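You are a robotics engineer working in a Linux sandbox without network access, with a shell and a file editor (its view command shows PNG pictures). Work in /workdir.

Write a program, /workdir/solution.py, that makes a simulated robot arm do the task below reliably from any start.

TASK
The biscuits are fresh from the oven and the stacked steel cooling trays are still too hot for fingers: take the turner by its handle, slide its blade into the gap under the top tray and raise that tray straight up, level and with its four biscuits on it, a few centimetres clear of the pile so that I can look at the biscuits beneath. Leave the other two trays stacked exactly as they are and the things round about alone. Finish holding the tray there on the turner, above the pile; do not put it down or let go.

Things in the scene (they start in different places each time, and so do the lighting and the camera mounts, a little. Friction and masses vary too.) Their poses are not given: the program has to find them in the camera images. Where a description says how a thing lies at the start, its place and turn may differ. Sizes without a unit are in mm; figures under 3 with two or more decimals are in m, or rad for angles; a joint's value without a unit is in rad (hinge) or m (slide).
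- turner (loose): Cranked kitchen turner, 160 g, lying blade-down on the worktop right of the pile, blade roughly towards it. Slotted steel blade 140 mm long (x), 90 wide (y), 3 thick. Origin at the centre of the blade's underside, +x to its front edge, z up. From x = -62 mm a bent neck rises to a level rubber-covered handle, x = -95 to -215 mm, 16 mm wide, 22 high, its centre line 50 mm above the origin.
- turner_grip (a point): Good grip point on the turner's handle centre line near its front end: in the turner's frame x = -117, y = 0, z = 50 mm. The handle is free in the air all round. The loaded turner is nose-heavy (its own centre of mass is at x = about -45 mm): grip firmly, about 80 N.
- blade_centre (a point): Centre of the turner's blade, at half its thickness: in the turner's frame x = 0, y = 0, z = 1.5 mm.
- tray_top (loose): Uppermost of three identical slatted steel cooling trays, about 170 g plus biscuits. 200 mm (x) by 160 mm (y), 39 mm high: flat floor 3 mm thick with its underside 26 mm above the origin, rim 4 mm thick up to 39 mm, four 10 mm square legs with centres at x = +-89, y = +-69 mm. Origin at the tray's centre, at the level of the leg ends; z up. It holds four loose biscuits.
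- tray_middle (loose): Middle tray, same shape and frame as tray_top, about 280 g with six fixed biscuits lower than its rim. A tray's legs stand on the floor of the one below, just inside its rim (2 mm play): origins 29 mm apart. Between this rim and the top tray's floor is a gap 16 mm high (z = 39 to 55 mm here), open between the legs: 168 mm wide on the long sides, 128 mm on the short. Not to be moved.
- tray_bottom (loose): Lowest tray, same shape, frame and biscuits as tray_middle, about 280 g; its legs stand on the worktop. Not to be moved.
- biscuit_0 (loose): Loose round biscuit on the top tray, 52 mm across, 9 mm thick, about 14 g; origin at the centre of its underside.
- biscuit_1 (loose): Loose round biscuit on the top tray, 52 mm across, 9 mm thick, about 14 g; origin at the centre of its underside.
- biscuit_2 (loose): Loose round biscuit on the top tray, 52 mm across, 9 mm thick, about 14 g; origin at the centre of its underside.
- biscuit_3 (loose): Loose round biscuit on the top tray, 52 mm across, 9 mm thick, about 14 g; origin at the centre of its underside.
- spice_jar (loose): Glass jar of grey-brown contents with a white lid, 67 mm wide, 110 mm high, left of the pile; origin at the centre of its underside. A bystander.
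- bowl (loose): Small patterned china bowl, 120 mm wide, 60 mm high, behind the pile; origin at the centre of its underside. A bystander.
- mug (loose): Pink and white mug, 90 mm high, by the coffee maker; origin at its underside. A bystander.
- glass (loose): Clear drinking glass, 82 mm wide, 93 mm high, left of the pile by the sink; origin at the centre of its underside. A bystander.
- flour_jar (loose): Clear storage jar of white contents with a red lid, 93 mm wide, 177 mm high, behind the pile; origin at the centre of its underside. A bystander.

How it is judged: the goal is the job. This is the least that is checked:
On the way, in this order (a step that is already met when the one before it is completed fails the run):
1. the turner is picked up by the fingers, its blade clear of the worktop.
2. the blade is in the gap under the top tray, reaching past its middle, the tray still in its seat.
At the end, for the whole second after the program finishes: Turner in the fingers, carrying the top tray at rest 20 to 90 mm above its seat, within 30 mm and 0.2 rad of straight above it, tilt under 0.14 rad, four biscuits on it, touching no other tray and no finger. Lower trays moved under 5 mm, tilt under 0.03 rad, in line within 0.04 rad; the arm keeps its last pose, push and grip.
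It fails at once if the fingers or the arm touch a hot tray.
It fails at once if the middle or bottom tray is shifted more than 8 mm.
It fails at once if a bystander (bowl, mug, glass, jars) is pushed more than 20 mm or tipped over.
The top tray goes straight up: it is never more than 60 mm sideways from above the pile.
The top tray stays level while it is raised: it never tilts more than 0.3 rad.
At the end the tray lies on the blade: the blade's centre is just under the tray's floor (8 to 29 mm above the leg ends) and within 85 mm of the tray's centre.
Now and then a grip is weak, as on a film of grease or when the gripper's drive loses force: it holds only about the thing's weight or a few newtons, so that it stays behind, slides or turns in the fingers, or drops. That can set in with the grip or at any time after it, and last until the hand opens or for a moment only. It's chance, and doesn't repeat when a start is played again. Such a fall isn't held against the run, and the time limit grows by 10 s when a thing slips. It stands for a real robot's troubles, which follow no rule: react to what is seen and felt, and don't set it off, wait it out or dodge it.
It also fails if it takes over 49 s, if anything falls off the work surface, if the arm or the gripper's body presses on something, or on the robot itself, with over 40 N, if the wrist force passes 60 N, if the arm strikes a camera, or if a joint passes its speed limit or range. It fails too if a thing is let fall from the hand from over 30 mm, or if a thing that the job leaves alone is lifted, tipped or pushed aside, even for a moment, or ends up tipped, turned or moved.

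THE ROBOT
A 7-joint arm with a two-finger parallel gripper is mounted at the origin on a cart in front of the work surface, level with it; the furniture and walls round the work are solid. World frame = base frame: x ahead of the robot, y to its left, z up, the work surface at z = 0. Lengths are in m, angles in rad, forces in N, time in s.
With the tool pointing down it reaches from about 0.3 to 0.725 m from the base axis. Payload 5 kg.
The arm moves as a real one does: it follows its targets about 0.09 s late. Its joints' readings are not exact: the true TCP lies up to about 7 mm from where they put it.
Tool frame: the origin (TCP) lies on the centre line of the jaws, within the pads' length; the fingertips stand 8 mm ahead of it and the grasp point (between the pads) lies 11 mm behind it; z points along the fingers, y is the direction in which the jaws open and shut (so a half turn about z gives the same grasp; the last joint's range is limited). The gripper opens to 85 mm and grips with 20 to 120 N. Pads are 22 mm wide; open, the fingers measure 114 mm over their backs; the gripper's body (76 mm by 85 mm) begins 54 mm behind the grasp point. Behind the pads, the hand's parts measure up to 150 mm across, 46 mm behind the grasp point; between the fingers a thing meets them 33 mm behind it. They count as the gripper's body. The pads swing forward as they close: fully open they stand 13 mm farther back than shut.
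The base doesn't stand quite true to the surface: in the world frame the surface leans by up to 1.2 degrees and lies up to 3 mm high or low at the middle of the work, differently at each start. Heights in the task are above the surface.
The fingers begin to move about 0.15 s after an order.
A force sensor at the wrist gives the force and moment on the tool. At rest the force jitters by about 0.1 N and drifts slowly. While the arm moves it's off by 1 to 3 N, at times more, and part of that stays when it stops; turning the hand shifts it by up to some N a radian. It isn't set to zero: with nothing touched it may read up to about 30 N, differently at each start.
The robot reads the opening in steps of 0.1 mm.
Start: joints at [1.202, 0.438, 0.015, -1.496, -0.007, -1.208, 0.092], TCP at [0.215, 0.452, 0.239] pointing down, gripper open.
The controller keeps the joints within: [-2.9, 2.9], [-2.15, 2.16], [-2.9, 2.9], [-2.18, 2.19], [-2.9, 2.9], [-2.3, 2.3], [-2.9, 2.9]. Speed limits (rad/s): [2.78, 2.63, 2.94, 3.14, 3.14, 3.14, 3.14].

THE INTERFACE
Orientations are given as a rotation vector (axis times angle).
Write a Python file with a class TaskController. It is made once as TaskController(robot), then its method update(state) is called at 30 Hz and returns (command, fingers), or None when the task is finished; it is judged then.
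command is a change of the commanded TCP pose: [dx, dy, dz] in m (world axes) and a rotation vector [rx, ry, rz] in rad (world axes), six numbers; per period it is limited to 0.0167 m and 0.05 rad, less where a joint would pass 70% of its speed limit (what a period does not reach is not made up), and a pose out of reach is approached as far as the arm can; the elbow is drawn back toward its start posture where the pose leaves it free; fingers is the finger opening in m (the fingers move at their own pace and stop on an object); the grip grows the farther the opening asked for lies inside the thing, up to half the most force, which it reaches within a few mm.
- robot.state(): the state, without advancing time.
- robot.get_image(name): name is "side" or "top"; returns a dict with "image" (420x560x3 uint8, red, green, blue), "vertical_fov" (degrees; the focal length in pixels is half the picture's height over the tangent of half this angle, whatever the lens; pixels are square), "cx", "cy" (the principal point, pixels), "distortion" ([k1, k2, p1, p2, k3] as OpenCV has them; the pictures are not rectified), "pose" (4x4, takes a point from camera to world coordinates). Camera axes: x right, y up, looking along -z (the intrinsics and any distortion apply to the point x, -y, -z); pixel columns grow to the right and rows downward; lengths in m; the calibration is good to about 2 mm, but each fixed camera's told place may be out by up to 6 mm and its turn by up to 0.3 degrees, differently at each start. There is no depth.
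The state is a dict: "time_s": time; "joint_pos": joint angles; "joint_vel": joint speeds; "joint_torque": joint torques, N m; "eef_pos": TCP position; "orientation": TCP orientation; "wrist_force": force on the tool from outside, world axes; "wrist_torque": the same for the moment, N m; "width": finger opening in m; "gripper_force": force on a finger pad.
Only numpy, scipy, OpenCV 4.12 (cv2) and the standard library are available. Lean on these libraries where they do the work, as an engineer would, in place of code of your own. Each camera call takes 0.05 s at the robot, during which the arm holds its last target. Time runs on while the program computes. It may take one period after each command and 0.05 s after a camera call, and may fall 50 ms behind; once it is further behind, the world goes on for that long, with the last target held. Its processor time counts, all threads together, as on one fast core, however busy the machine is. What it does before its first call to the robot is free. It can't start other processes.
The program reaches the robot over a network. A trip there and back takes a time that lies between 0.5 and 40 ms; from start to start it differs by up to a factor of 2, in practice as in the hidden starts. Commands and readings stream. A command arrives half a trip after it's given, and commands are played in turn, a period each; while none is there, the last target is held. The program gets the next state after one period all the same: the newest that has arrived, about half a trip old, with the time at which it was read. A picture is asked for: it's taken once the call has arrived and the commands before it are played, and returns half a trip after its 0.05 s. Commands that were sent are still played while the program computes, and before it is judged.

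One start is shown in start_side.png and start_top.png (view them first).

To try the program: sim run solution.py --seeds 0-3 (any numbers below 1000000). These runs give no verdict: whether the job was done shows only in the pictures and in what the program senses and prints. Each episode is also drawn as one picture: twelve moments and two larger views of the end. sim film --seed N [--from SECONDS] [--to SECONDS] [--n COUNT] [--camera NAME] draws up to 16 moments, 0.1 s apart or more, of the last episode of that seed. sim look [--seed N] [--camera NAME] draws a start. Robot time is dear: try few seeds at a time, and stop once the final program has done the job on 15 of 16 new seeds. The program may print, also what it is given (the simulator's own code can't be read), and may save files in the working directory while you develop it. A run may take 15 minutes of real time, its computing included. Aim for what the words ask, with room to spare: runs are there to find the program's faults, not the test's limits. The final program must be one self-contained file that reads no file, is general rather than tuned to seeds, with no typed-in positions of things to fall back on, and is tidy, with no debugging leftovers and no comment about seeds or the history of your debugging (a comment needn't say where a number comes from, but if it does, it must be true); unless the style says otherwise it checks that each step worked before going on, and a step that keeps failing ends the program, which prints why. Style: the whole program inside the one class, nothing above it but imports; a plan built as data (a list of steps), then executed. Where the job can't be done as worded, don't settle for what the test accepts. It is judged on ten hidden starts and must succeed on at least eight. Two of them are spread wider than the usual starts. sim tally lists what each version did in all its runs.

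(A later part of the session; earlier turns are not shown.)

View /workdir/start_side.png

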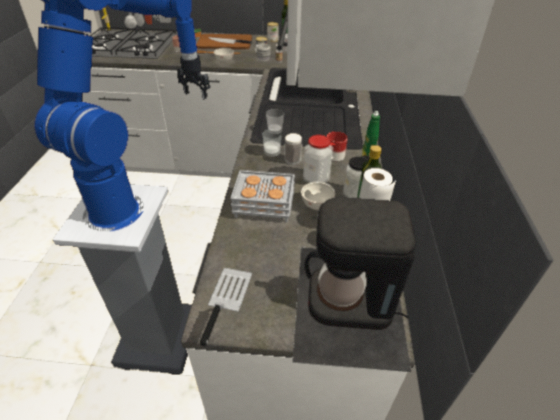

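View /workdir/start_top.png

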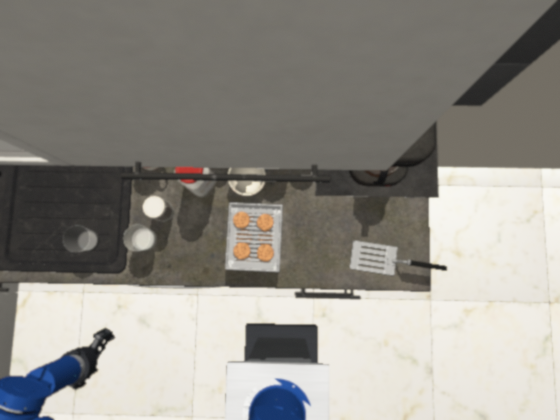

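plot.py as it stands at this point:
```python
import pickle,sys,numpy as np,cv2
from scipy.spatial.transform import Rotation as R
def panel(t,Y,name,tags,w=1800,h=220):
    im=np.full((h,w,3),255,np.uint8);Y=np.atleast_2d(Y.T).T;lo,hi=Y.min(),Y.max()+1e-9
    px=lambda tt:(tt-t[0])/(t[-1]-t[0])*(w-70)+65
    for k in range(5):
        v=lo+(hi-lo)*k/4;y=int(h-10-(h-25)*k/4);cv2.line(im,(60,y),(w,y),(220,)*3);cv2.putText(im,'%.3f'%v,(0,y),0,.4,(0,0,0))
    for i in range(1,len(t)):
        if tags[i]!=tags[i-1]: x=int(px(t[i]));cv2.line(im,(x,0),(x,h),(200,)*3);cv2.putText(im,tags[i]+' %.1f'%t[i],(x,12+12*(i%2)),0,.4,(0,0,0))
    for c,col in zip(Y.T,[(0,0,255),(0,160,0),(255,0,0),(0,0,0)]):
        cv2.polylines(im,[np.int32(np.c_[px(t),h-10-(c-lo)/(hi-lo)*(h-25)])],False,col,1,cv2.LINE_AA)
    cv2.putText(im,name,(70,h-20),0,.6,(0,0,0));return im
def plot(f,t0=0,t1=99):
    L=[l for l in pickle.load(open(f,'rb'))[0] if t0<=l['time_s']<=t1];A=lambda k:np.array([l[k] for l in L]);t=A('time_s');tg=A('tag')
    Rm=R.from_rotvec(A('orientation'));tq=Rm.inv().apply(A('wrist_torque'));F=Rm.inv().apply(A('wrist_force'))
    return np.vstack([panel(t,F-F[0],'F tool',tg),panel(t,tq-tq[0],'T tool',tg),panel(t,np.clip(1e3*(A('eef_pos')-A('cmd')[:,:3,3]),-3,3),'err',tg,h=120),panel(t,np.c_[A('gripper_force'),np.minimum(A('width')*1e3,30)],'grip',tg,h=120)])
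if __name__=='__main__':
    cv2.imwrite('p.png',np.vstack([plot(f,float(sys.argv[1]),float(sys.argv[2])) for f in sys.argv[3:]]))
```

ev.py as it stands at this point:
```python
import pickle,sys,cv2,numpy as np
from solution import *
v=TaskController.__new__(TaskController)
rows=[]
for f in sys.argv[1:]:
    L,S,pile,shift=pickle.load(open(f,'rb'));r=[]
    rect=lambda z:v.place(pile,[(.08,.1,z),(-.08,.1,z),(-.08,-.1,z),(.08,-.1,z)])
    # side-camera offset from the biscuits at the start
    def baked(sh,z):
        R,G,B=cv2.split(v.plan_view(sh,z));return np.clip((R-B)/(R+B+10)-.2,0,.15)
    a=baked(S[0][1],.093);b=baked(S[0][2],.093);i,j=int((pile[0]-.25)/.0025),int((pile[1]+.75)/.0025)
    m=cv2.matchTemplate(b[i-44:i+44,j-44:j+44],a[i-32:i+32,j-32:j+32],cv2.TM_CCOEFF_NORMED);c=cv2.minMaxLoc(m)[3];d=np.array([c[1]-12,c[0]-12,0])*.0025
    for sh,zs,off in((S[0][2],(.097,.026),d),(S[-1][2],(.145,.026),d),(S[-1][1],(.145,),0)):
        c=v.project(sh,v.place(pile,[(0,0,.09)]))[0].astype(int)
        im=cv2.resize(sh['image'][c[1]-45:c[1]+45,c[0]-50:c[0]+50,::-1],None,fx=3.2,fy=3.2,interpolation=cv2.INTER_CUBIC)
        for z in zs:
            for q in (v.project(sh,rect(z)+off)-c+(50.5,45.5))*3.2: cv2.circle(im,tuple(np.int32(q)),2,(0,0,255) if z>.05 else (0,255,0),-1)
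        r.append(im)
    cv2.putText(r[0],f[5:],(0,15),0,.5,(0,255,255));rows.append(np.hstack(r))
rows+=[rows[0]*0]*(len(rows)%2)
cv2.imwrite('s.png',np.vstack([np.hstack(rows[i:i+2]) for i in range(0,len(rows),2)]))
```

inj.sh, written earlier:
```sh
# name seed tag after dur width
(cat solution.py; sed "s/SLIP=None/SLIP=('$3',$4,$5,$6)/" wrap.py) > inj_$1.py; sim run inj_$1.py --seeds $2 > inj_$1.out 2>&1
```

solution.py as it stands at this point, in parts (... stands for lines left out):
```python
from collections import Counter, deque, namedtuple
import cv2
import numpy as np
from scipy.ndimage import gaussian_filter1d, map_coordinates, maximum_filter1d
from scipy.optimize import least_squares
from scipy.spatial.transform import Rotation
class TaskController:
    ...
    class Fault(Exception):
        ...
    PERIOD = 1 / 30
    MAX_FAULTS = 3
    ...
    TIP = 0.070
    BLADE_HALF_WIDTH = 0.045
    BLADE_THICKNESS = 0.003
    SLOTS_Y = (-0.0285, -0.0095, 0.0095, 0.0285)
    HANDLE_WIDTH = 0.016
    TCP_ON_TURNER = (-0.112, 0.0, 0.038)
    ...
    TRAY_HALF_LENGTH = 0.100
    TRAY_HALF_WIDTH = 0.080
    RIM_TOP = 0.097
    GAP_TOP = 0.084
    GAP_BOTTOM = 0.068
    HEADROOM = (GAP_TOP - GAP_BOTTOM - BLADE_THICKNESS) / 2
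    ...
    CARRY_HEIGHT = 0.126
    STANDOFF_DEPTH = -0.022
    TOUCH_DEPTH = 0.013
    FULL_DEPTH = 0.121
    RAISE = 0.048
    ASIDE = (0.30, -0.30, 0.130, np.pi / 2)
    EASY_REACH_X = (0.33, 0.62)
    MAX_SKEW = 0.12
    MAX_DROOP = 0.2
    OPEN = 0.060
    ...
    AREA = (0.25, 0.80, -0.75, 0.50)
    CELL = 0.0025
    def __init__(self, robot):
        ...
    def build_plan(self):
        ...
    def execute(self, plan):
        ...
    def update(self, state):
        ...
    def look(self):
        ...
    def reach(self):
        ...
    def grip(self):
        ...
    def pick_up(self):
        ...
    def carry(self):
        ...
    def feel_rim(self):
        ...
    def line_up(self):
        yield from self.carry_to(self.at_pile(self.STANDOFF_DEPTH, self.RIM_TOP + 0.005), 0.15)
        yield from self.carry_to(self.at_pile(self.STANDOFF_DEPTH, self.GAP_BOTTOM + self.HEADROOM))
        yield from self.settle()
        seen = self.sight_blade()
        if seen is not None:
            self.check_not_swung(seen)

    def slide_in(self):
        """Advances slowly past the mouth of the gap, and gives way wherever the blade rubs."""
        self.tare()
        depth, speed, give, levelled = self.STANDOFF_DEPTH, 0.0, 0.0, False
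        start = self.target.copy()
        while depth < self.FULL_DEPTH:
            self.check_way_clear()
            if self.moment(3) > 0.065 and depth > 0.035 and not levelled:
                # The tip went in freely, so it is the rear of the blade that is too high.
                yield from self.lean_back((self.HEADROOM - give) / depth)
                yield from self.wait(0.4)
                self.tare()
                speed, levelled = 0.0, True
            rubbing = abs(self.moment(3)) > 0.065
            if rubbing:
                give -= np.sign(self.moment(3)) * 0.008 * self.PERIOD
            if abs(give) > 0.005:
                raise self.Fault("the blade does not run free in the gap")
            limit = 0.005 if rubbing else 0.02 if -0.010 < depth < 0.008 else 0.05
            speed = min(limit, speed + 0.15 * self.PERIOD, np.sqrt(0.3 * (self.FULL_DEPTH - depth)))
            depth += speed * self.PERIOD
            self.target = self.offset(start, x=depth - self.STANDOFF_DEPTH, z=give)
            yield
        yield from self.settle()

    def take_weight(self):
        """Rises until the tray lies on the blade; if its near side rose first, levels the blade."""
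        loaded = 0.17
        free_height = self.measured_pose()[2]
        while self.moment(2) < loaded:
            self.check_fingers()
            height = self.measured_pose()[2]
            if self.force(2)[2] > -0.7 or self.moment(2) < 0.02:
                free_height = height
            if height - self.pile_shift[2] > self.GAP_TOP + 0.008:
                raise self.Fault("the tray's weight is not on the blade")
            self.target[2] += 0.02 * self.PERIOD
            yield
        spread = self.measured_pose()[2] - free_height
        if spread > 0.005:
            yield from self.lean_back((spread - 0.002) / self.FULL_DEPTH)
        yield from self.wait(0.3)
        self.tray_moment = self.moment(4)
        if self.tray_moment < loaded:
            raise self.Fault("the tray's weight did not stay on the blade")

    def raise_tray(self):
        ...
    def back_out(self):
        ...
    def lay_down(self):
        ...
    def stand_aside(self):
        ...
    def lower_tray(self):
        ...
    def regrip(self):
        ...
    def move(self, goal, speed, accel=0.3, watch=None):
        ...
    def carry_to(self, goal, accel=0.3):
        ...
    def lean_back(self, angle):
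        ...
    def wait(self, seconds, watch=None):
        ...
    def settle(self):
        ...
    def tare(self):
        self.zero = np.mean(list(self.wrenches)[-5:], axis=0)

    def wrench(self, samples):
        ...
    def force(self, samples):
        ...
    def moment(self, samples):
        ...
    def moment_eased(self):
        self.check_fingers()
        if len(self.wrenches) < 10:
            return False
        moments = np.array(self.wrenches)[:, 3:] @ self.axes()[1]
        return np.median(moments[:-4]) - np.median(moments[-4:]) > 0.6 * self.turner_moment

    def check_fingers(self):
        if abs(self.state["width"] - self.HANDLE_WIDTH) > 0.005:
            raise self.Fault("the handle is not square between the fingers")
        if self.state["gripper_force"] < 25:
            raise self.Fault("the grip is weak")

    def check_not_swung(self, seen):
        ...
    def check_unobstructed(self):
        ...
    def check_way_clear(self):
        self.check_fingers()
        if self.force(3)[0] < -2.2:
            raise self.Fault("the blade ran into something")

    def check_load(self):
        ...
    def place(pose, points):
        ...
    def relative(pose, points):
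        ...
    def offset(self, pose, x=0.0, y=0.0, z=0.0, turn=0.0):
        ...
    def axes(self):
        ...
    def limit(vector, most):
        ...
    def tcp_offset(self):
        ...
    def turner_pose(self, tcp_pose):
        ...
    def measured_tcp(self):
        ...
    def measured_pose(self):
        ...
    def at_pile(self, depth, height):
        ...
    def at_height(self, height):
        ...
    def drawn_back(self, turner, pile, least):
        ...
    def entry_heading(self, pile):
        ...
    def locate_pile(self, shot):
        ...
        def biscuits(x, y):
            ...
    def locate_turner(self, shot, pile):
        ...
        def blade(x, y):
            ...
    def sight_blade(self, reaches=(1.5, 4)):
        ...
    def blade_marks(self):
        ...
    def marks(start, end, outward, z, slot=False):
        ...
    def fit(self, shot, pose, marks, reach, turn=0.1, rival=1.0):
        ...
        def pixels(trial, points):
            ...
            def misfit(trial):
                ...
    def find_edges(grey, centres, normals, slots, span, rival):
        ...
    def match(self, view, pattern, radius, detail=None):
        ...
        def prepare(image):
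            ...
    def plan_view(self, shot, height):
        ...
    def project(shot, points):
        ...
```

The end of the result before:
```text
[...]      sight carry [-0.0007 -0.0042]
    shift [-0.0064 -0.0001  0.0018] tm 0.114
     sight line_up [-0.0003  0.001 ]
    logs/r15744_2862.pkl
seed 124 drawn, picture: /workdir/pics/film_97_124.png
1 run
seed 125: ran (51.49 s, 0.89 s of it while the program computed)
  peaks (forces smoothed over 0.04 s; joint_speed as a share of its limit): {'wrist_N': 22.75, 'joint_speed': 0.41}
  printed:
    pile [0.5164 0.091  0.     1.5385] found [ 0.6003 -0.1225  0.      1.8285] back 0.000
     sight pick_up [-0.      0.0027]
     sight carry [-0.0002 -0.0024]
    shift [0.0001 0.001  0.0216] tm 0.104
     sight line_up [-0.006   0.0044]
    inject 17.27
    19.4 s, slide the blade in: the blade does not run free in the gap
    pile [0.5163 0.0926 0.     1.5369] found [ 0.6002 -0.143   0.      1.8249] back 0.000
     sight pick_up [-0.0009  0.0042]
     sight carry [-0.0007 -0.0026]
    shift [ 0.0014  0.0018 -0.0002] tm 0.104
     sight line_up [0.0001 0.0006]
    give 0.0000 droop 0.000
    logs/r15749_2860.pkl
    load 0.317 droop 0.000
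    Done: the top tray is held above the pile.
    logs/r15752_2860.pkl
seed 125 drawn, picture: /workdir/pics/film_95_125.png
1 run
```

```bash
cd /workdir; python3 plot.py 16 25 logs/r15744_2862.pkl; cp p.png p1.png; python3 plot.py 9 21 logs/r15752_2860.pkl; cp p.png p2.png;python3 plot.py 14 25 logs/r15717_2861.pkl; python3 -c "
import cv2,numpy as np;cv2.imwrite('p.png',np.vstack([cv2.imread(f) for f in('p1.png','p2.png','p.png')]))"; python3 ev.py logs/r15717_2861.pkl logs/r15744_2862.pkl logs/r15395_2621.pkl logs/r15319_2507.pkl
```

View /workdir/p.png

View /workdir/s.png

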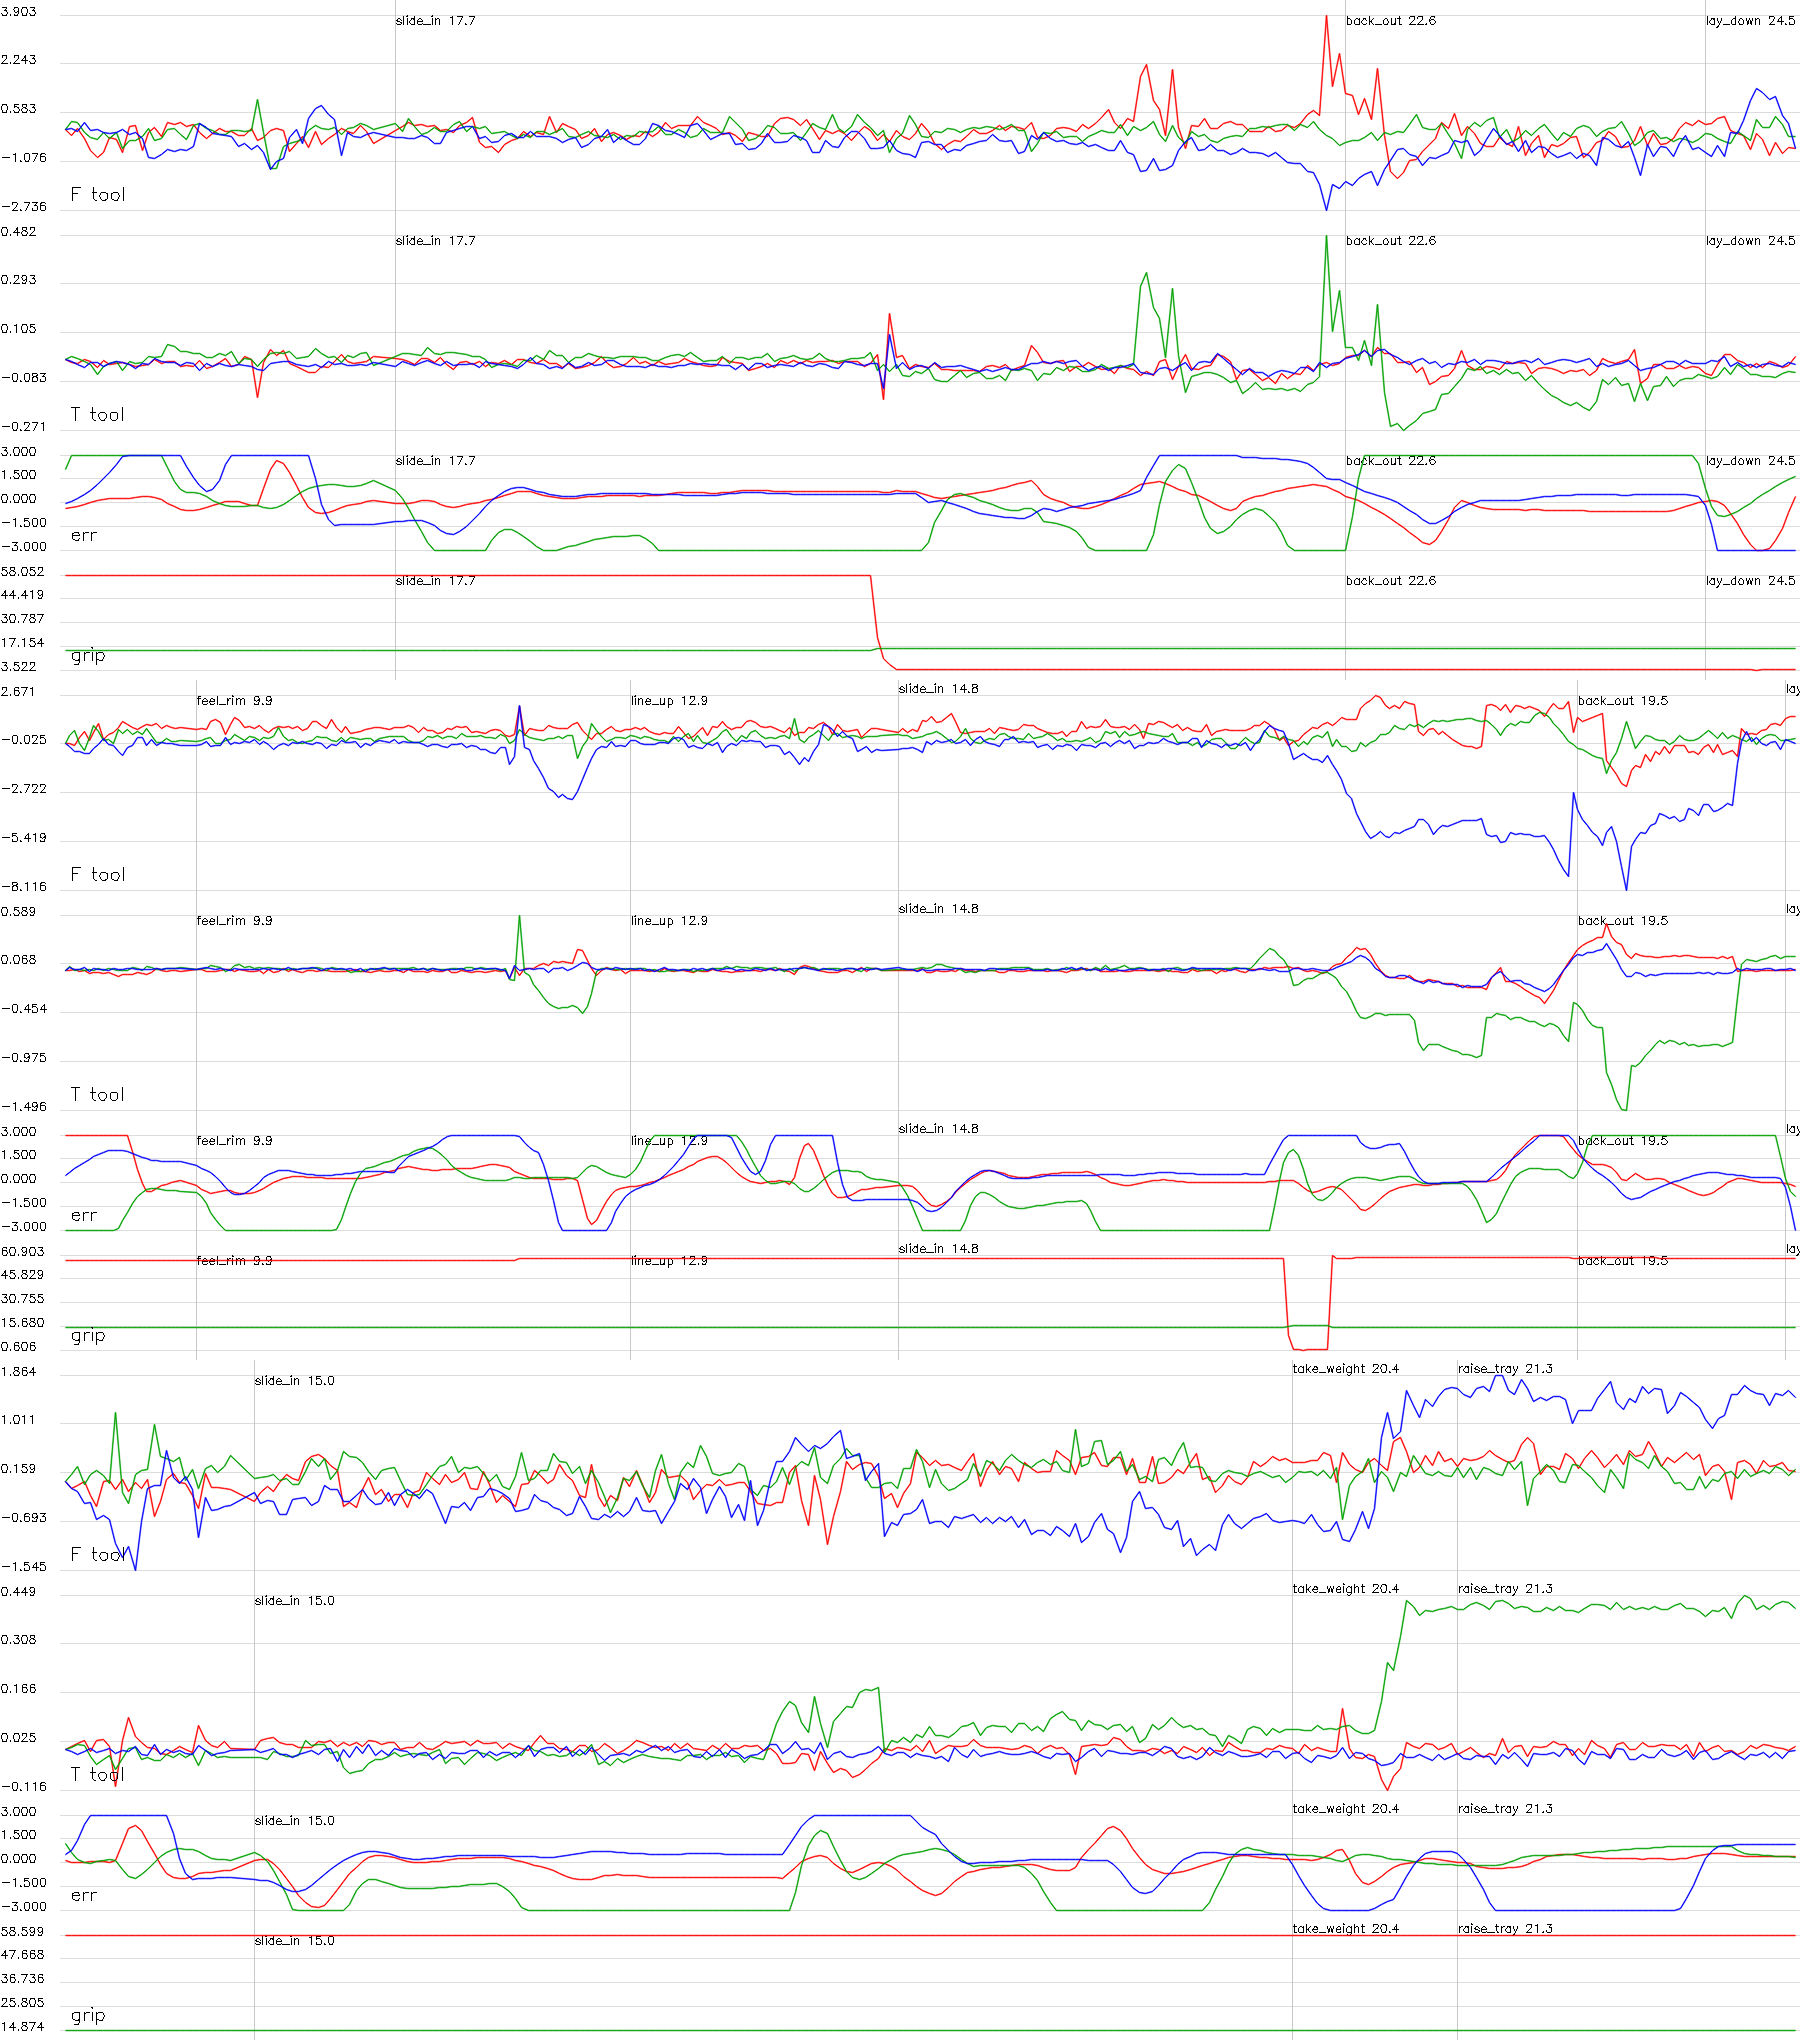

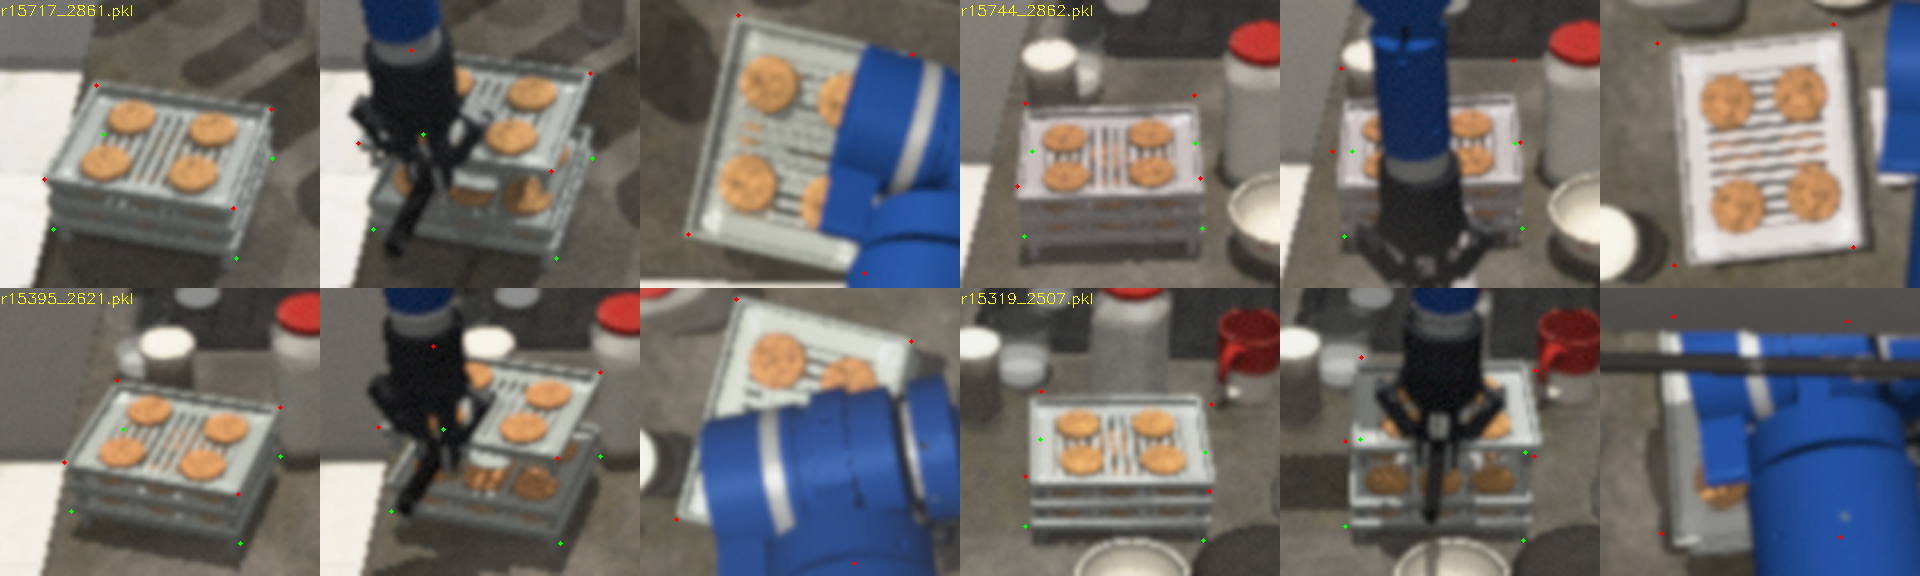

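```bash
cd /workdir; python3 - <<'E'
s=open('solution.py').read()
def rep(a,b):
    global s
    assert s.count(a)==1,(a,s.count(a)); s=s.replace(a,b)
def between(a,b,new):
    global s
    i=s.index(a); j=s.index(b,i); s=s[:i]+new+s[j:]
between("    def slide_in","    def take_weight",'''    def slide_in(self):
        """Advances, slowest at the mouth of the gap; stops and frees the blade if it touches."""
        self.tare()
        depth, speed, touches = self.STANDOFF_DEPTH, 0.0, 0
        while depth < self.FULL_DEPTH:
            self.check_way_clear()
            if depth > -0.005 and (self.moment(3) > 0.065 or self.blade_rests()):
                touches += 1
                if touches > 3:
                    raise self.Fault("the blade does not run free in the gap")
                yield from self.free_blade(depth)
                speed = 0.0
            limit = 0.02 if -0.010 < depth < 0.008 else 0.042
            speed = min(limit, speed + 0.15 * self.PERIOD, np.sqrt(0.3 * (self.FULL_DEPTH - depth)))
            depth += speed * self.PERIOD
            self.target = self.offset(self.target, x=speed * self.PERIOD)
            yield
        yield from self.settle()

    def free_blade(self, depth):
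        if self.moment(3) < 0:
            yield from self.move(self.offset(self.target, z=0.004), 0.02)
            yield from self.wait(0.35)
            if self.blade_rests():
                raise self.Fault("the blade has sunk on to the middle tray")
        elif depth < 0.035:
            yield from self.move(self.offset(self.target, z=-0.003), 0.02)
            yield from self.wait(0.35)
        else:
            # The tip went in freely, so it is the rear of the blade that is too high.
            yield from self.lean_back(self.HEADROOM / depth)
            yield from self.wait(0.35)
            self.tare()

''')
rep('''        if self.force(3)[0] < -2.2:
''','''        if self.force(3)[0] < -2.2 or (self.force(2)[0] < -1.1 and self.moment(2) > 0.12):
''')
rep('''    def check_fingers(self):''','''    def blade_rests(self):
        return self.moment(6) < -0.45 * self.turner_moment

    def check_fingers(self):''')
open('solution.py','w').write(s)
E
python3 - <<'E'
import pickle,glob,numpy as np
from scipy.spatial.transform import Rotation as R
for f in sorted(glob.glob('/workdir/logs/r*.pkl')):
    L=pickle.load(open(f,'rb'))[0];A=lambda k:np.array([l[k] for l in L]);tg=A('tag');W=A('wrist_torque');F=A('wrist_force');M=R.from_rotvec(A('orientation')).as_matrix()
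    k=np.where(tg=='slide_in')[0]
    if not len(k):continue
    k=k[:np.argmax(np.r_[np.diff(k)>1,True])+1];i=k[0];k=k[15:]
    c=lambda x,n:np.convolve(x,np.ones(n)/n,'valid')
    fx=(F[k]-F[i-5:i].mean(0))@M[i,:,0];my=(W[k]-W[i-5:i].mean(0))@M[i,:,1]
    print(f[-15:],'fx2 %.2f  min6 %.3f max3 %.3f'%(c(fx,2).max(),c(my,6).min(),c(my,3).max()))
E
cd /workdir; bash inj.sh d 124 slide_in 2.4 99 0.0159 & bash inj.sh e 126 slide_in 2.6 0.3 0.016 & bash inj.sh b 127 feel_rim 2.6 0.12 0.016; wait; cat inj_[bde].out
```

```text
r14202_1449.pkl fx2 0.39  min6 -0.024 max3 0.032
r14203_1447.pkl fx2 0.76  min6 -0.020 max3 0.027
r14204_1450.pkl fx2 0.64  min6 -0.017 max3 0.026
r14211_1444.pkl fx2 1.64  min6 -0.001 max3 0.332
r14308_1559.pkl fx2 0.38  min6 -0.014 max3 0.033
r14310_1563.pkl fx2 0.45  min6 -0.018 max3 0.031
r14310_1567.pkl fx2 0.30  min6 -0.022 max3 0.013
r14311_1562.pkl fx2 0.65  min6 -0.025 max3 0.025
r14345_1602.pkl fx2 0.28  min6 -0.018 max3 0.025
r14345_1605.pkl fx2 1.05  min6 -0.014 max3 0.032
r14351_1618.pkl fx2 0.60  min6 -0.025 max3 0.014
r14358_1594.pkl fx2 0.72  min6 -0.018 max3 0.024
r14567_1798.pkl fx2 0.67  min6 -0.017 max3 0.032
r14615_1821.pkl fx2 0.73  min6 -0.015 max3 0.035
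r14778_1975.pkl fx2 0.80  min6 -0.032 max3 0.171
r14783_1964.pkl fx2 0.49  min6 -0.116 max3 0.020
r14783_1969.pkl fx2 0.62  min6 -0.028 max3 0.015
r14811_1979.pkl fx2 0.74  min6 -0.011 max3 0.216
r15317_2510.pkl fx2 0.45  min6 -0.015 max3 0.032
r15319_2507.pkl fx2 0.54  min6 -0.040 max3 -0.002
r15319_2509.pkl fx2 0.69  min6 -0.032 max3 0.018
r15323_2508.pkl fx2 0.81  min6 -0.025 max3 0.027
r15395_2621.pkl fx2 0.57  min6 -0.025 max3 0.021
r15413_2626.pkl fx2 0.53  min6 -0.021 max3 0.028
r15505_2728.pkl fx2 0.44  min6 -0.021 max3 0.201
r15717_2861.pkl fx2 0.28  min6 -0.032 max3 0.193
r15738_2859.pkl fx2 0.78  min6 -0.019 max3 0.021
r15744_2862.pkl fx2 2.76  min6 -0.126 max3 0.276
r15749_2860.pkl fx2 2.15  min6 -0.915 max3 0.197
r15752_2860.pkl fx2 2.15  min6 -0.915 max3 0.197
seed 127: ran (25.21 s, 0.46 s of it while the program computed)
  peaks (forces smoothed over 0.04 s; joint_speed as a share of its limit): {'wrist_N': 4.36, 'joint_speed': 0.46}
  printed:
    pile [ 0.5402 -0.0228  0.      1.2898] found [ 0.4957 -0.2084  0.      1.5329] back 0.010
     sight pick_up [0.0003 0.0006]
     sight carry [ 0.0003 -0.0006]
    inject 12.50
    shift [-0.0001 -0.0001  0.015 ] tm 0.107
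     sight line_up [-0.0038 -0.0001]
    give 0.0000 droop 0.059
    load 0.357 droop 0.086
    Done: the top tray is held above the pile.
    logs/r15852_3034.pkl
seed 127 drawn, picture: /workdir/pics/film_100_127.png
1 run
seed 124: stopped at 49.00 s: out of time (49.0 s, 0.82 s of it while the program computed)
  peaks (forces smoothed over 0.04 s; joint_speed as a share of its limit): {'wrist_N': 3.74, 'joint_speed': 0.47}
  printed:
    pile [0.554  0.1629 0.     1.6552] found [ 0.4789 -0.2993  0.      1.7511] back 0.000
     sight pick_up [ 0.0008 -0.0018]
     sight carry [-0.0004 -0.0028]
    shift [-0.0046 -0.0001  0.0029] tm 0.109
     sight line_up [-0.0005 -0.0005]
    inject 20.00
    20.9 s, slide the blade in: the blade has sunk on to the middle tray
    pile [0.554  0.1628 0.     1.6556] found [ 0.4852 -0.3127  0.      1.7532] back 0.000
     sight pick_up [ 0.0002 -0.0023]
     sight carry [-0.0015 -0.0025]
    shift [-0.0049  0.0008  0.0018] tm 0.103
     sight line_up [-0.0001 -0.0011]
    logs/r15869_3031.pkl
seed 124 drawn, picture: /workdir/pics/film_99_124.png
1 run
seed 126: ran (27.48 s, 0.45 s of it while the program computed)
  peaks (forces smoothed over 0.04 s; joint_speed as a share of its limit): {'wrist_N': 4.08, 'joint_speed': 0.5}
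  printed:
    pile [0.538  0.1618 0.     1.8636] found [ 0.4833 -0.2788  0.      1.3592] back 0.000
     sight pick_up [ 0.0004 -0.0009]
     sight carry [0.0002 0.0008]
    shift [-0.0001  0.0002 -0.0026] tm 0.118
     sight line_up [0.0001 0.001 ]
    inject 20.73
    give 0.0040 droop 0.000
    load 0.298 droop 0.000
    Done: the top tray is held above the pile.
    logs/r15854_3038.pkl
seed 126 drawn, picture: /workdir/pics/film_101_126.png
1 run
```

```bash
cd /workdir; python3 - <<'E'
import pickle,glob,numpy as np
from scipy.spatial.transform import Rotation as R
for f in sorted(glob.glob('/workdir/logs/r*.pkl')):
    L=pickle.load(open(f,'rb'))[0];A=lambda k:np.array([l[k] for l in L]);tg=A('tag');W=A('wrist_torque');t=A('time_s');M=R.from_rotvec(A('orientation')).as_matrix()
    k=np.where(tg=='slide_in')[0]
    if not len(k):continue
    k=k[:np.argmax(np.r_[np.diff(k)>1,True])+1];i=k[0];my=W@M[i,:,1]
    c=lambda x,n:np.convolve(x,np.ones(n)/n,'valid')
    o=[c(my[k[18:]]-b,6) for b in(my[i-5:i].mean(),my[i-8:i+16].mean())]
    print(f[-15:],*['%.3f %.3f |'%(x.min(),x.max()) for x in o])
    if '15869' in f: j=np.r_[0,np.where(tg[1:]!=tg[:-1])[0]+1];print([(str(tg[a]),round(float(t[a]),1)) for a in j])
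E
```

```text
r14202_1449.pkl -0.024 0.024 | -0.028 0.020 |
r14203_1447.pkl -0.020 0.021 | -0.029 0.012 |
r14204_1450.pkl -0.017 0.017 | -0.024 0.011 |
r14211_1444.pkl -0.001 0.329 | -0.018 0.312 |
r14308_1559.pkl -0.014 0.023 | -0.016 0.022 |
r14310_1563.pkl -0.018 0.027 | -0.022 0.023 |
r14310_1567.pkl -0.022 0.006 | -0.019 0.009 |
r14311_1562.pkl -0.025 0.019 | -0.029 0.015 |
r14345_1602.pkl -0.018 0.022 | -0.032 0.009 |
r14345_1605.pkl -0.014 0.023 | -0.027 0.010 |
r14351_1618.pkl -0.023 0.010 | -0.024 0.008 |
r14358_1594.pkl -0.018 0.020 | -0.025 0.013 |
r14567_1798.pkl -0.017 0.027 | -0.024 0.020 |
r14615_1821.pkl -0.015 0.033 | -0.022 0.026 |
r14778_1975.pkl -0.020 0.146 | -0.019 0.147 |
r14783_1964.pkl -0.116 0.015 | -0.120 0.012 |
r14783_1969.pkl -0.028 0.011 | -0.030 0.009 |
r14811_1979.pkl -0.001 0.192 | -0.015 0.178 |
r15317_2510.pkl -0.009 0.029 | -0.021 0.017 |
r15319_2507.pkl -0.040 -0.002 | -0.032 0.005 |
r15319_2509.pkl -0.031 0.011 | -0.030 0.011 |
r15323_2508.pkl -0.016 0.024 | -0.023 0.017 |
r15395_2621.pkl -0.025 0.010 | -0.029 0.006 |
r15413_2626.pkl -0.012 0.021 | -0.022 0.011 |
r15505_2728.pkl -0.009 0.182 | -0.013 0.177 |
r15717_2861.pkl -0.020 0.174 | -0.021 0.173 |
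r15738_2859.pkl -0.017 0.019 | -0.025 0.010 |
r15744_2862.pkl -0.126 0.201 | -0.130 0.196 |
r15749_2860.pkl -0.915 0.157 | -0.923 0.149 |
r15752_2860.pkl -0.915 0.157 | -0.923 0.149 |
r15852_3034.pkl -0.015 0.119 | -0.021 0.113 |
r15854_3038.pkl -0.121 0.019 | -0.118 0.023 |
r15869_3031.pkl -0.081 0.009 | -0.082 0.008 |
[('', 0.0), ('look', 0.6), ('reach', 0.7), ('grip', 5.0), ('pick_up', 6.2), ('carry', 8.5), ('feel_rim', 11.2), ('line_up', 15.8), ('slide_in', 17.7), ('back_out', 20.9), ('lay_down', 22.2), ('stand_aside', 26.6), ('look', 29.5), ('reach', 29.5), ('grip', 32.0), ('pick_up', 33.2), ('carry', 35.5), ('feel_rim', 38.2), ('line_up', 43.0), ('slide_in', 44.9)]
```

```bash
cd /workdir; sed -i 's/return self.moment(6) < -0.45 \* self.turner_moment/return self.moment(6) < -0.055/; s/np.mean(list(self.wrenches)\[-5:\], axis=0)/np.mean(list(self.wrenches)[-7:], axis=0)/' solution.py; sed -n 1,420p solution.py; awk 'length>100' solution.py
```

```text
from collections import Counter, deque, namedtuple

import cv2
import numpy as np
from scipy.ndimage import gaussian_filter1d, map_coordinates, maximum_filter1d
from scipy.optimize import least_squares
from scipy.spatial.transform import Rotation


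class TaskController:
    """Raises the top cooling tray on the blade of a turner.

    The top camera gives places and headings. Heights come from touch: the blade
    is lowered on to the top tray's rim, which lies a known distance above the gap.
    The moment about the jaws' axis tells of contact, load and slipping.

    A pose is (x, y, z, heading). The hand's pose is written as that of the level
    turner it holds, or would hold. The hand points down, except that it leans back
    by as much as the turner is felt to droop in the fingers.
    """

    Step = namedtuple("Step", "name action remedy resume")

    class Fault(Exception):
        """A step did not have its intended result."""

    PERIOD = 1 / 30
    MAX_FAULTS = 3

    # Turner, in its own frame.
    TIP = 0.070
    BLADE_HALF_WIDTH = 0.045
    BLADE_THICKNESS = 0.003
    SLOTS_Y = (-0.0285, -0.0095, 0.0095, 0.0285)
    HANDLE_WIDTH = 0.016
    TCP_ON_TURNER = (-0.112, 0.0, 0.038)

    # Pile; heights are above the worktop.
    TRAY_HALF_LENGTH = 0.100
    TRAY_HALF_WIDTH = 0.080
    RIM_TOP = 0.097
    GAP_TOP = 0.084
    GAP_BOTTOM = 0.068
    HEADROOM = (GAP_TOP - GAP_BOTTOM - BLADE_THICKNESS) / 2

    # The path; a depth is how far the blade's tip is past the pile's near side.
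    CARRY_HEIGHT = 0.126
    STANDOFF_DEPTH = -0.022
    TOUCH_DEPTH = 0.013
    FULL_DEPTH = 0.121
    RAISE = 0.048
    ASIDE = (0.30, -0.30, 0.130, np.pi / 2)
    EASY_REACH_X = (0.33, 0.62)
    MAX_SKEW = 0.12
    MAX_DROOP = 0.2
    OPEN = 0.060

    # Plan views of the worktop: x range, y range and cell size.
    AREA = (0.25, 0.80, -0.75, 0.50)
    CELL = 0.0025

    def __init__(self, robot):
        self.robot = robot
        self.state = robot.state()
        self.droop = 0.0           # how far the turner has turned nose-down in the fingers
        self.target = self.measured_pose()
        self.sent = self.measured_tcp()
        self.fingers = self.OPEN
        self.wrenches = deque(maxlen=24)
        self.zero = np.zeros(6)
        self.pile = None           # heading points into the gap on a long side
        self.found = None          # where the turner lies
        self.clearing = None       # the same, drawn back from whatever is close or above
        self.pile_shift = None     # from the pile as seen to the pile as the arm finds it
        self.turner_moment = None
        self.tray_moment = None
        self.program = self.execute(self.build_plan())

    # ---------------------------------------------------------------- plan

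    def build_plan(self):
        start_over = [self.back_out, self.lay_down, self.stand_aside]
        grip_again = [self.lower_tray, self.regrip]
        return [
            self.Step("look", self.look, [self.stand_aside], "look"),
            self.Step("reach for the handle", self.reach, [self.stand_aside], "look"),
            self.Step("grip the handle", self.grip, [self.stand_aside], "look"),
            self.Step("pick up the turner", self.pick_up, start_over, "look"),
            self.Step("carry it to the pile", self.carry, start_over, "look"),
            self.Step("feel for the rim", self.feel_rim, start_over, "look"),
            self.Step("line up with the gap", self.line_up, start_over, "look"),
            self.Step("slide the blade in", self.slide_in, start_over, "look"),
            self.Step("take the weight", self.take_weight, grip_again, "take the weight"),
            self.Step("raise the tray", self.raise_tray, grip_again, "take the weight"),
        ]

    def execute(self, plan):
        """Runs the steps in turn; after a fault, runs the step's remedy and resumes."""
        names = [step.name for step in plan]
        faults = Counter()
        index = 0
        while index < len(plan):
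            step = plan[index]
            try:
                yield from step.action()
                index += 1
                continue
            except self.Fault as fault:
                print(f"{self.state['time_s']:.1f} s, {step.name}: {fault}")
            faults[step.name] += 1
            if faults[step.name] >= self.MAX_FAULTS:
                print(f"Giving up: '{step.name}' keeps failing.")
                return
            try:
                for action in step.remedy:
                    yield from action()
            except self.Fault as fault:
                print(f"Giving up: could not recover, {fault}.")
                return
            index = names.index(step.resume)
        print("Done: the top tray is held above the pile.")

    def update(self, state):
        self.state = state
        self.wrenches.append(np.r_[state["wrist_force"], state["wrist_torque"]])
        try:
            next(self.program)
        except StopIteration:
            return None
        position, turn = self.sent
        wanted = Rotation.from_euler("ZY", [self.target[3], np.pi - self.droop])
        step = self.limit(self.place(self.target, self.tcp_offset()) - position, 0.016)
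        twist = self.limit((wanted * turn.inv()).as_rotvec(), 0.048)
        self.sent = (position + step, Rotation.from_rotvec(twist) * turn)
        return np.r_[step, twist], self.fingers

    # --------------------------------------------------------------- steps

    def look(self):
        shot = self.robot.get_image("top")
        pile = self.locate_pile(shot)
        self.found, tip_covered = self.locate_turner(shot, pile)
        self.clearing = self.drawn_back(self.found, pile, 0.04 if tip_covered else 0.0)
        self.pile = np.r_[pile[:3], self.entry_heading(pile)]
        self.pile_shift = np.zeros(3)
        yield

    def reach(self):
        yield from self.move(self.offset(self.found, z=self.CARRY_HEIGHT), 0.46, accel=1.0)
        yield from self.move(self.offset(self.found, z=0.04), 0.20, accel=0.8)
        self.tare()
        yield from self.move(self.found, 0.08, watch=self.check_unobstructed)
        yield from self.settle()

    def grip(self):
        self.tare()
        while self.fingers > 0:
            self.fingers = max(self.fingers - 0.08 * self.PERIOD, 0)
            yield
        yield from self.wait(0.4)
        self.check_fingers()

    def pick_up(self):
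        yield from self.move(self.offset(self.found, z=0.010), 0.04, watch=self.check_fingers)
        yield from self.wait(0.4)
        self.turner_moment = self.moment(6)
        if self.turner_moment < 0.05:
            raise self.Fault("the blade stayed on the worktop")
        yield from self.carry_to(self.offset(self.clearing, z=0.010))
        yield from self.carry_to(self.offset(self.clearing, z=self.CARRY_HEIGHT))
        yield from self.settle()
        seen = self.sight_blade(reaches=(5,))
        if seen is not None:
            self.pile_shift -= seen[1] * self.axes()[1]

    def carry(self):
        yield from self.carry_to(self.at_pile(self.STANDOFF_DEPTH, self.CARRY_HEIGHT))
        yield from self.settle()
        seen = self.sight_blade()
        if seen is not None:
            self.check_not_swung(seen)
            self.pile_shift -= np.clip(seen, -0.005, 0.005) @ self.axes()[:2]

    def feel_rim(self):
        self.tare()
        yield from self.move(self.at_pile(self.TOUCH_DEPTH, self.CARRY_HEIGHT), 0.04,
                             accel=0.15, watch=self.check_way_clear)
        yield from self.wait(0.3)
        if self.moment(4) < -0.6 * self.turner_moment:
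            raise self.Fault("the blade has dropped on to the tray")
        self.tare()
        free_height = self.measured_pose()[2]
        while self.moment(1) > -0.18:
            self.check_fingers()
            height = self.measured_pose()[2]
            if self.moment(1) > -0.05:
                free_height = height
            if free_height - height > 0.004:
                raise self.Fault("the turner gives way in the fingers")
            if height < self.RIM_TOP - 0.025:
                raise self.Fault("the blade did not meet the rim")
            self.target[2] -= 0.011 * self.PERIOD
            yield
        self.pile_shift[2] = free_height - self.RIM_TOP
        yield from self.move(self.at_pile(self.TOUCH_DEPTH, self.RIM_TOP + 0.005), 0.04)
        yield from self.wait(0.3)
        if self.moment(4) < -0.6 * self.turner_moment:
            raise self.Fault("the blade stayed on the rim")

    def line_up(self):
        yield from self.carry_to(self.at_pile(self.STANDOFF_DEPTH, self.RIM_TOP + 0.005), 0.15)
        yield from self.carry_to(self.at_pile(self.STANDOFF_DEPTH, self.GAP_BOTTOM + self.HEADROOM))
        yield from self.settle()
        seen = self.sight_blade()
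        if seen is not None:
            self.check_not_swung(seen)

    def slide_in(self):
        """Advances, slowest at the mouth of the gap; stops and frees the blade if it touches."""
        self.tare()
        depth, speed, touches = self.STANDOFF_DEPTH, 0.0, 0
        while depth < self.FULL_DEPTH:
            self.check_way_clear()
            if depth > -0.005 and (self.moment(3) > 0.065 or self.blade_rests()):
                touches += 1
                if touches > 3:
                    raise self.Fault("the blade does not run free in the gap")
                yield from self.free_blade(depth)
                speed = 0.0
            limit = 0.02 if -0.010 < depth < 0.008 else 0.042
            speed = min(limit, speed + 0.15 * self.PERIOD, np.sqrt(0.3 * (self.FULL_DEPTH - depth)))
            depth += speed * self.PERIOD
            self.target = self.offset(self.target, x=speed * self.PERIOD)
            yield
        yield from self.settle()

    def free_blade(self, depth):
        if self.moment(3) < 0:
            yield from self.move(self.offset(self.target, z=0.004), 0.02)
            yield from self.wait(0.35)
            if self.blade_rests():
                raise self.Fault("the blade has sunk on to the middle tray")
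        elif depth < 0.035:
            yield from self.move(self.offset(self.target, z=-0.003), 0.02)
            yield from self.wait(0.35)
        else:
            # The tip went in freely, so it is the rear of the blade that is too high.
            yield from self.lean_back(self.HEADROOM / depth)
            yield from self.wait(0.35)
            self.tare()

    def take_weight(self):
        """Rises until the tray lies on the blade; if its near side rose first, levels the blade."""
        loaded = 0.17
        free_height = self.measured_pose()[2]
        while self.moment(2) < loaded:
            self.check_fingers()
            height = self.measured_pose()[2]
            if self.force(2)[2] > -0.7 or self.moment(2) < 0.02:
                free_height = height
            if height - self.pile_shift[2] > self.GAP_TOP + 0.008:
                raise self.Fault("the tray's weight is not on the blade")
            self.target[2] += 0.02 * self.PERIOD
            yield
        spread = self.measured_pose()[2] - free_height
        if spread > 0.005:
            yield from self.lean_back((spread - 0.002) / self.FULL_DEPTH)
        yield from self.wait(0.3)
        self.tray_moment = self.moment(4)
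        if self.tray_moment < loaded:
            raise self.Fault("the tray's weight did not stay on the blade")

    def raise_tray(self):
        raised = self.GAP_TOP - self.BLADE_THICKNESS + self.RAISE
        yield from self.move(self.at_pile(self.FULL_DEPTH, raised), 0.04, accel=0.15,
                             watch=self.check_load)
        yield from self.wait(0.5, watch=self.check_load)

    # ------------------------------------------------------------ remedies

    def back_out(self):
        """Draws the blade straight back if it is in or over the pile."""
        depth = (self.target[:3] - self.at_pile(0, 0)[:3]) @ self.axes()[0]
        if abs(self.target[3] - self.pile[3]) < 1e-3 and depth > self.STANDOFF_DEPTH:
            yield from self.move(self.offset(self.target, x=self.STANDOFF_DEPTH - depth), 0.08)

    def lay_down(self):
        """Puts the turner back, drawing it backwards so that a hanging blade levels out."""
        if self.state["width"] < self.HANDLE_WIDTH / 2:
            return
        if self.target[2] > 0.04:
            if np.linalg.norm(self.target[:2] - self.clearing[:2]) > 0.03:
                yield from self.move(self.at_height(self.CARRY_HEIGHT), 0.15, accel=0.5)
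                above = self.offset(self.clearing, x=0.03, z=self.CARRY_HEIGHT)
                yield from self.move(above, 0.25, accel=0.5)
            yield from self.move(self.offset(self.clearing, x=-0.02, z=0.04), 0.12, accel=0.5)
        self.tare()
        yield from self.move(self.at_height(0), 0.04, watch=lambda: self.force(2)[2] > 15)
        yield from self.wait(0.2)

    def stand_aside(self):
        """Opens the hand and takes the arm out of the top camera's view."""
        self.fingers = self.OPEN
        yield from self.wait(0.5)
        yield from self.move(self.at_height(self.ASIDE[2]), 0.25, accel=0.8)
        yield from self.lean_back(-self.droop)
        yield from self.move(np.array(self.ASIDE), 0.46, accel=1.0)
        yield from self.wait(0.2)

    def lower_tray(self):
        """Lowers the hand until the tray is back on the pile and the blade lies in the gap."""
        if self.state["width"] < self.HANDLE_WIDTH / 2:
            self.fingers = self.OPEN
            yield from self.wait(0.5)
        yield from self.move(self.at_pile(self.FULL_DEPTH, self.GAP_BOTTOM), 0.04,
                             watch=lambda: self.force(2)[2] > 15)
        yield from self.wait(0.2)

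    def regrip(self):
        self.fingers = 0.035
        yield from self.wait(0.7)
        yield from self.move(self.at_pile(self.FULL_DEPTH, self.GAP_BOTTOM), 0.04)
        yield from self.grip()
        yield from self.move(self.at_pile(self.FULL_DEPTH, self.GAP_BOTTOM + self.HEADROOM), 0.02)
        yield from self.wait(0.4)
        self.tare()

    # -------------------------------------------------------------- motion

    def move(self, goal, speed, accel=0.3, watch=None):
        """Takes the hand straight to the goal on a trapezoid profile; stops if watch() is true."""
        start = self.offset(self.target, *self.tcp_offset())
        change = self.offset(goal, *self.tcp_offset()) - start
        length = max(np.linalg.norm(change[:3]), 0.3 * abs(change[3]))
        done = pace = 0.0
        while done < length - 1e-9 and not (watch and watch()):
            pace = min(speed, pace + accel * self.PERIOD, np.sqrt(2 * accel * (length - done)))
            done = min(done + pace * self.PERIOD, length)
            self.target = self.turner_pose(start + change * done / length)
            yield

    def carry_to(self, goal, accel=0.3):
        """Moves with the turner; if its moment suddenly eases, looks before going on."""
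        while True:
            yield from self.move(goal, 0.17, accel, watch=self.moment_eased)
            if np.allclose(self.target, goal):
                return
            yield from self.wait(0.35, watch=self.check_fingers)
            self.check_not_swung(self.sight_blade())
            self.wrenches.clear()
            yield

    def lean_back(self, angle):
        """Turns the hand about the blade's tip, lowering the handle."""
        goal = min(self.droop + angle, self.MAX_DROOP)
        while abs(goal - self.droop) > 1e-9:
            self.droop += np.clip(goal - self.droop, -0.1 * self.PERIOD, 0.1 * self.PERIOD)
            yield

    def wait(self, seconds, watch=None):
        for _ in range(round(seconds / self.PERIOD)):
            if watch:
                watch()
            yield

    def settle(self):
        """Waits for the arm to arrive; makes up once for motion that the controller cut short."""
        for _ in range(2):
            for _ in range(3):
                yield from self.wait(0.35)
                if np.linalg.norm(self.measured_pose()[:3] - self.target[:3]) < 0.004:
                    return
            self.sent = self.measured_tcp()
        self.sent, self.target = self.measured_tcp(), self.measured_pose()
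        raise self.Fault("the arm cannot reach its target")

    # ---------------------------------------------------------------- feel

    def tare(self):
        self.zero = np.mean(list(self.wrenches)[-7:], axis=0)

    def wrench(self, samples):
        return np.mean(list(self.wrenches)[-samples:], axis=0) - self.zero

    def force(self, samples):
        """Force on the hand along the turner's axes."""
        return self.axes() @ self.wrench(samples)[:3]

    def moment(self, samples):
        """Moment about the jaws' axis, positive when the blade is pressed down."""
        return self.axes()[1] @ self.wrench(samples)[3:]

    def moment_eased(self):
        self.check_fingers()
        if len(self.wrenches) < 10:
            return False
        moments = np.array(self.wrenches)[:, 3:] @ self.axes()[1]
        return np.median(moments[:-4]) - np.median(moments[-4:]) > 0.6 * self.turner_moment

    def blade_rests(self):
        return self.moment(6) < -0.055

    def check_fingers(self):
        if abs(self.state["width"] - self.HANDLE_WIDTH) > 0.005:
            raise self.Fault("the handle is not square between the fingers")
        if self.state["gripper_force"] < 25:
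            raise self.Fault("the grip is weak")

    def check_not_swung(self, seen):
        if seen is None or seen[0] < -0.007:
            raise self.Fault("the turner has swung down in the fingers")

    def check_unobstructed(self):
        if self.force(2)[2] > 8:
            raise self.Fault("the fingers met something on the way down")

    def check_way_clear(self):
        self.check_fingers()
        if self.force(3)[0] < -2.2 or (self.force(2)[0] < -1.1 and self.moment(2) > 0.12):
            raise self.Fault("the blade ran into something")
        """The turner's pose, moved back along its handle until the blade is well clear of the pile."""
            if (abs(local[:, :2]) - (self.TRAY_HALF_WIDTH, self.TRAY_HALF_LENGTH)).max(1).min() > 0.04:
        baked = (red - blue > 0.27 * (red + blue + 10)) & (green > 0.45 * red) & (green < 0.93 * red)
```

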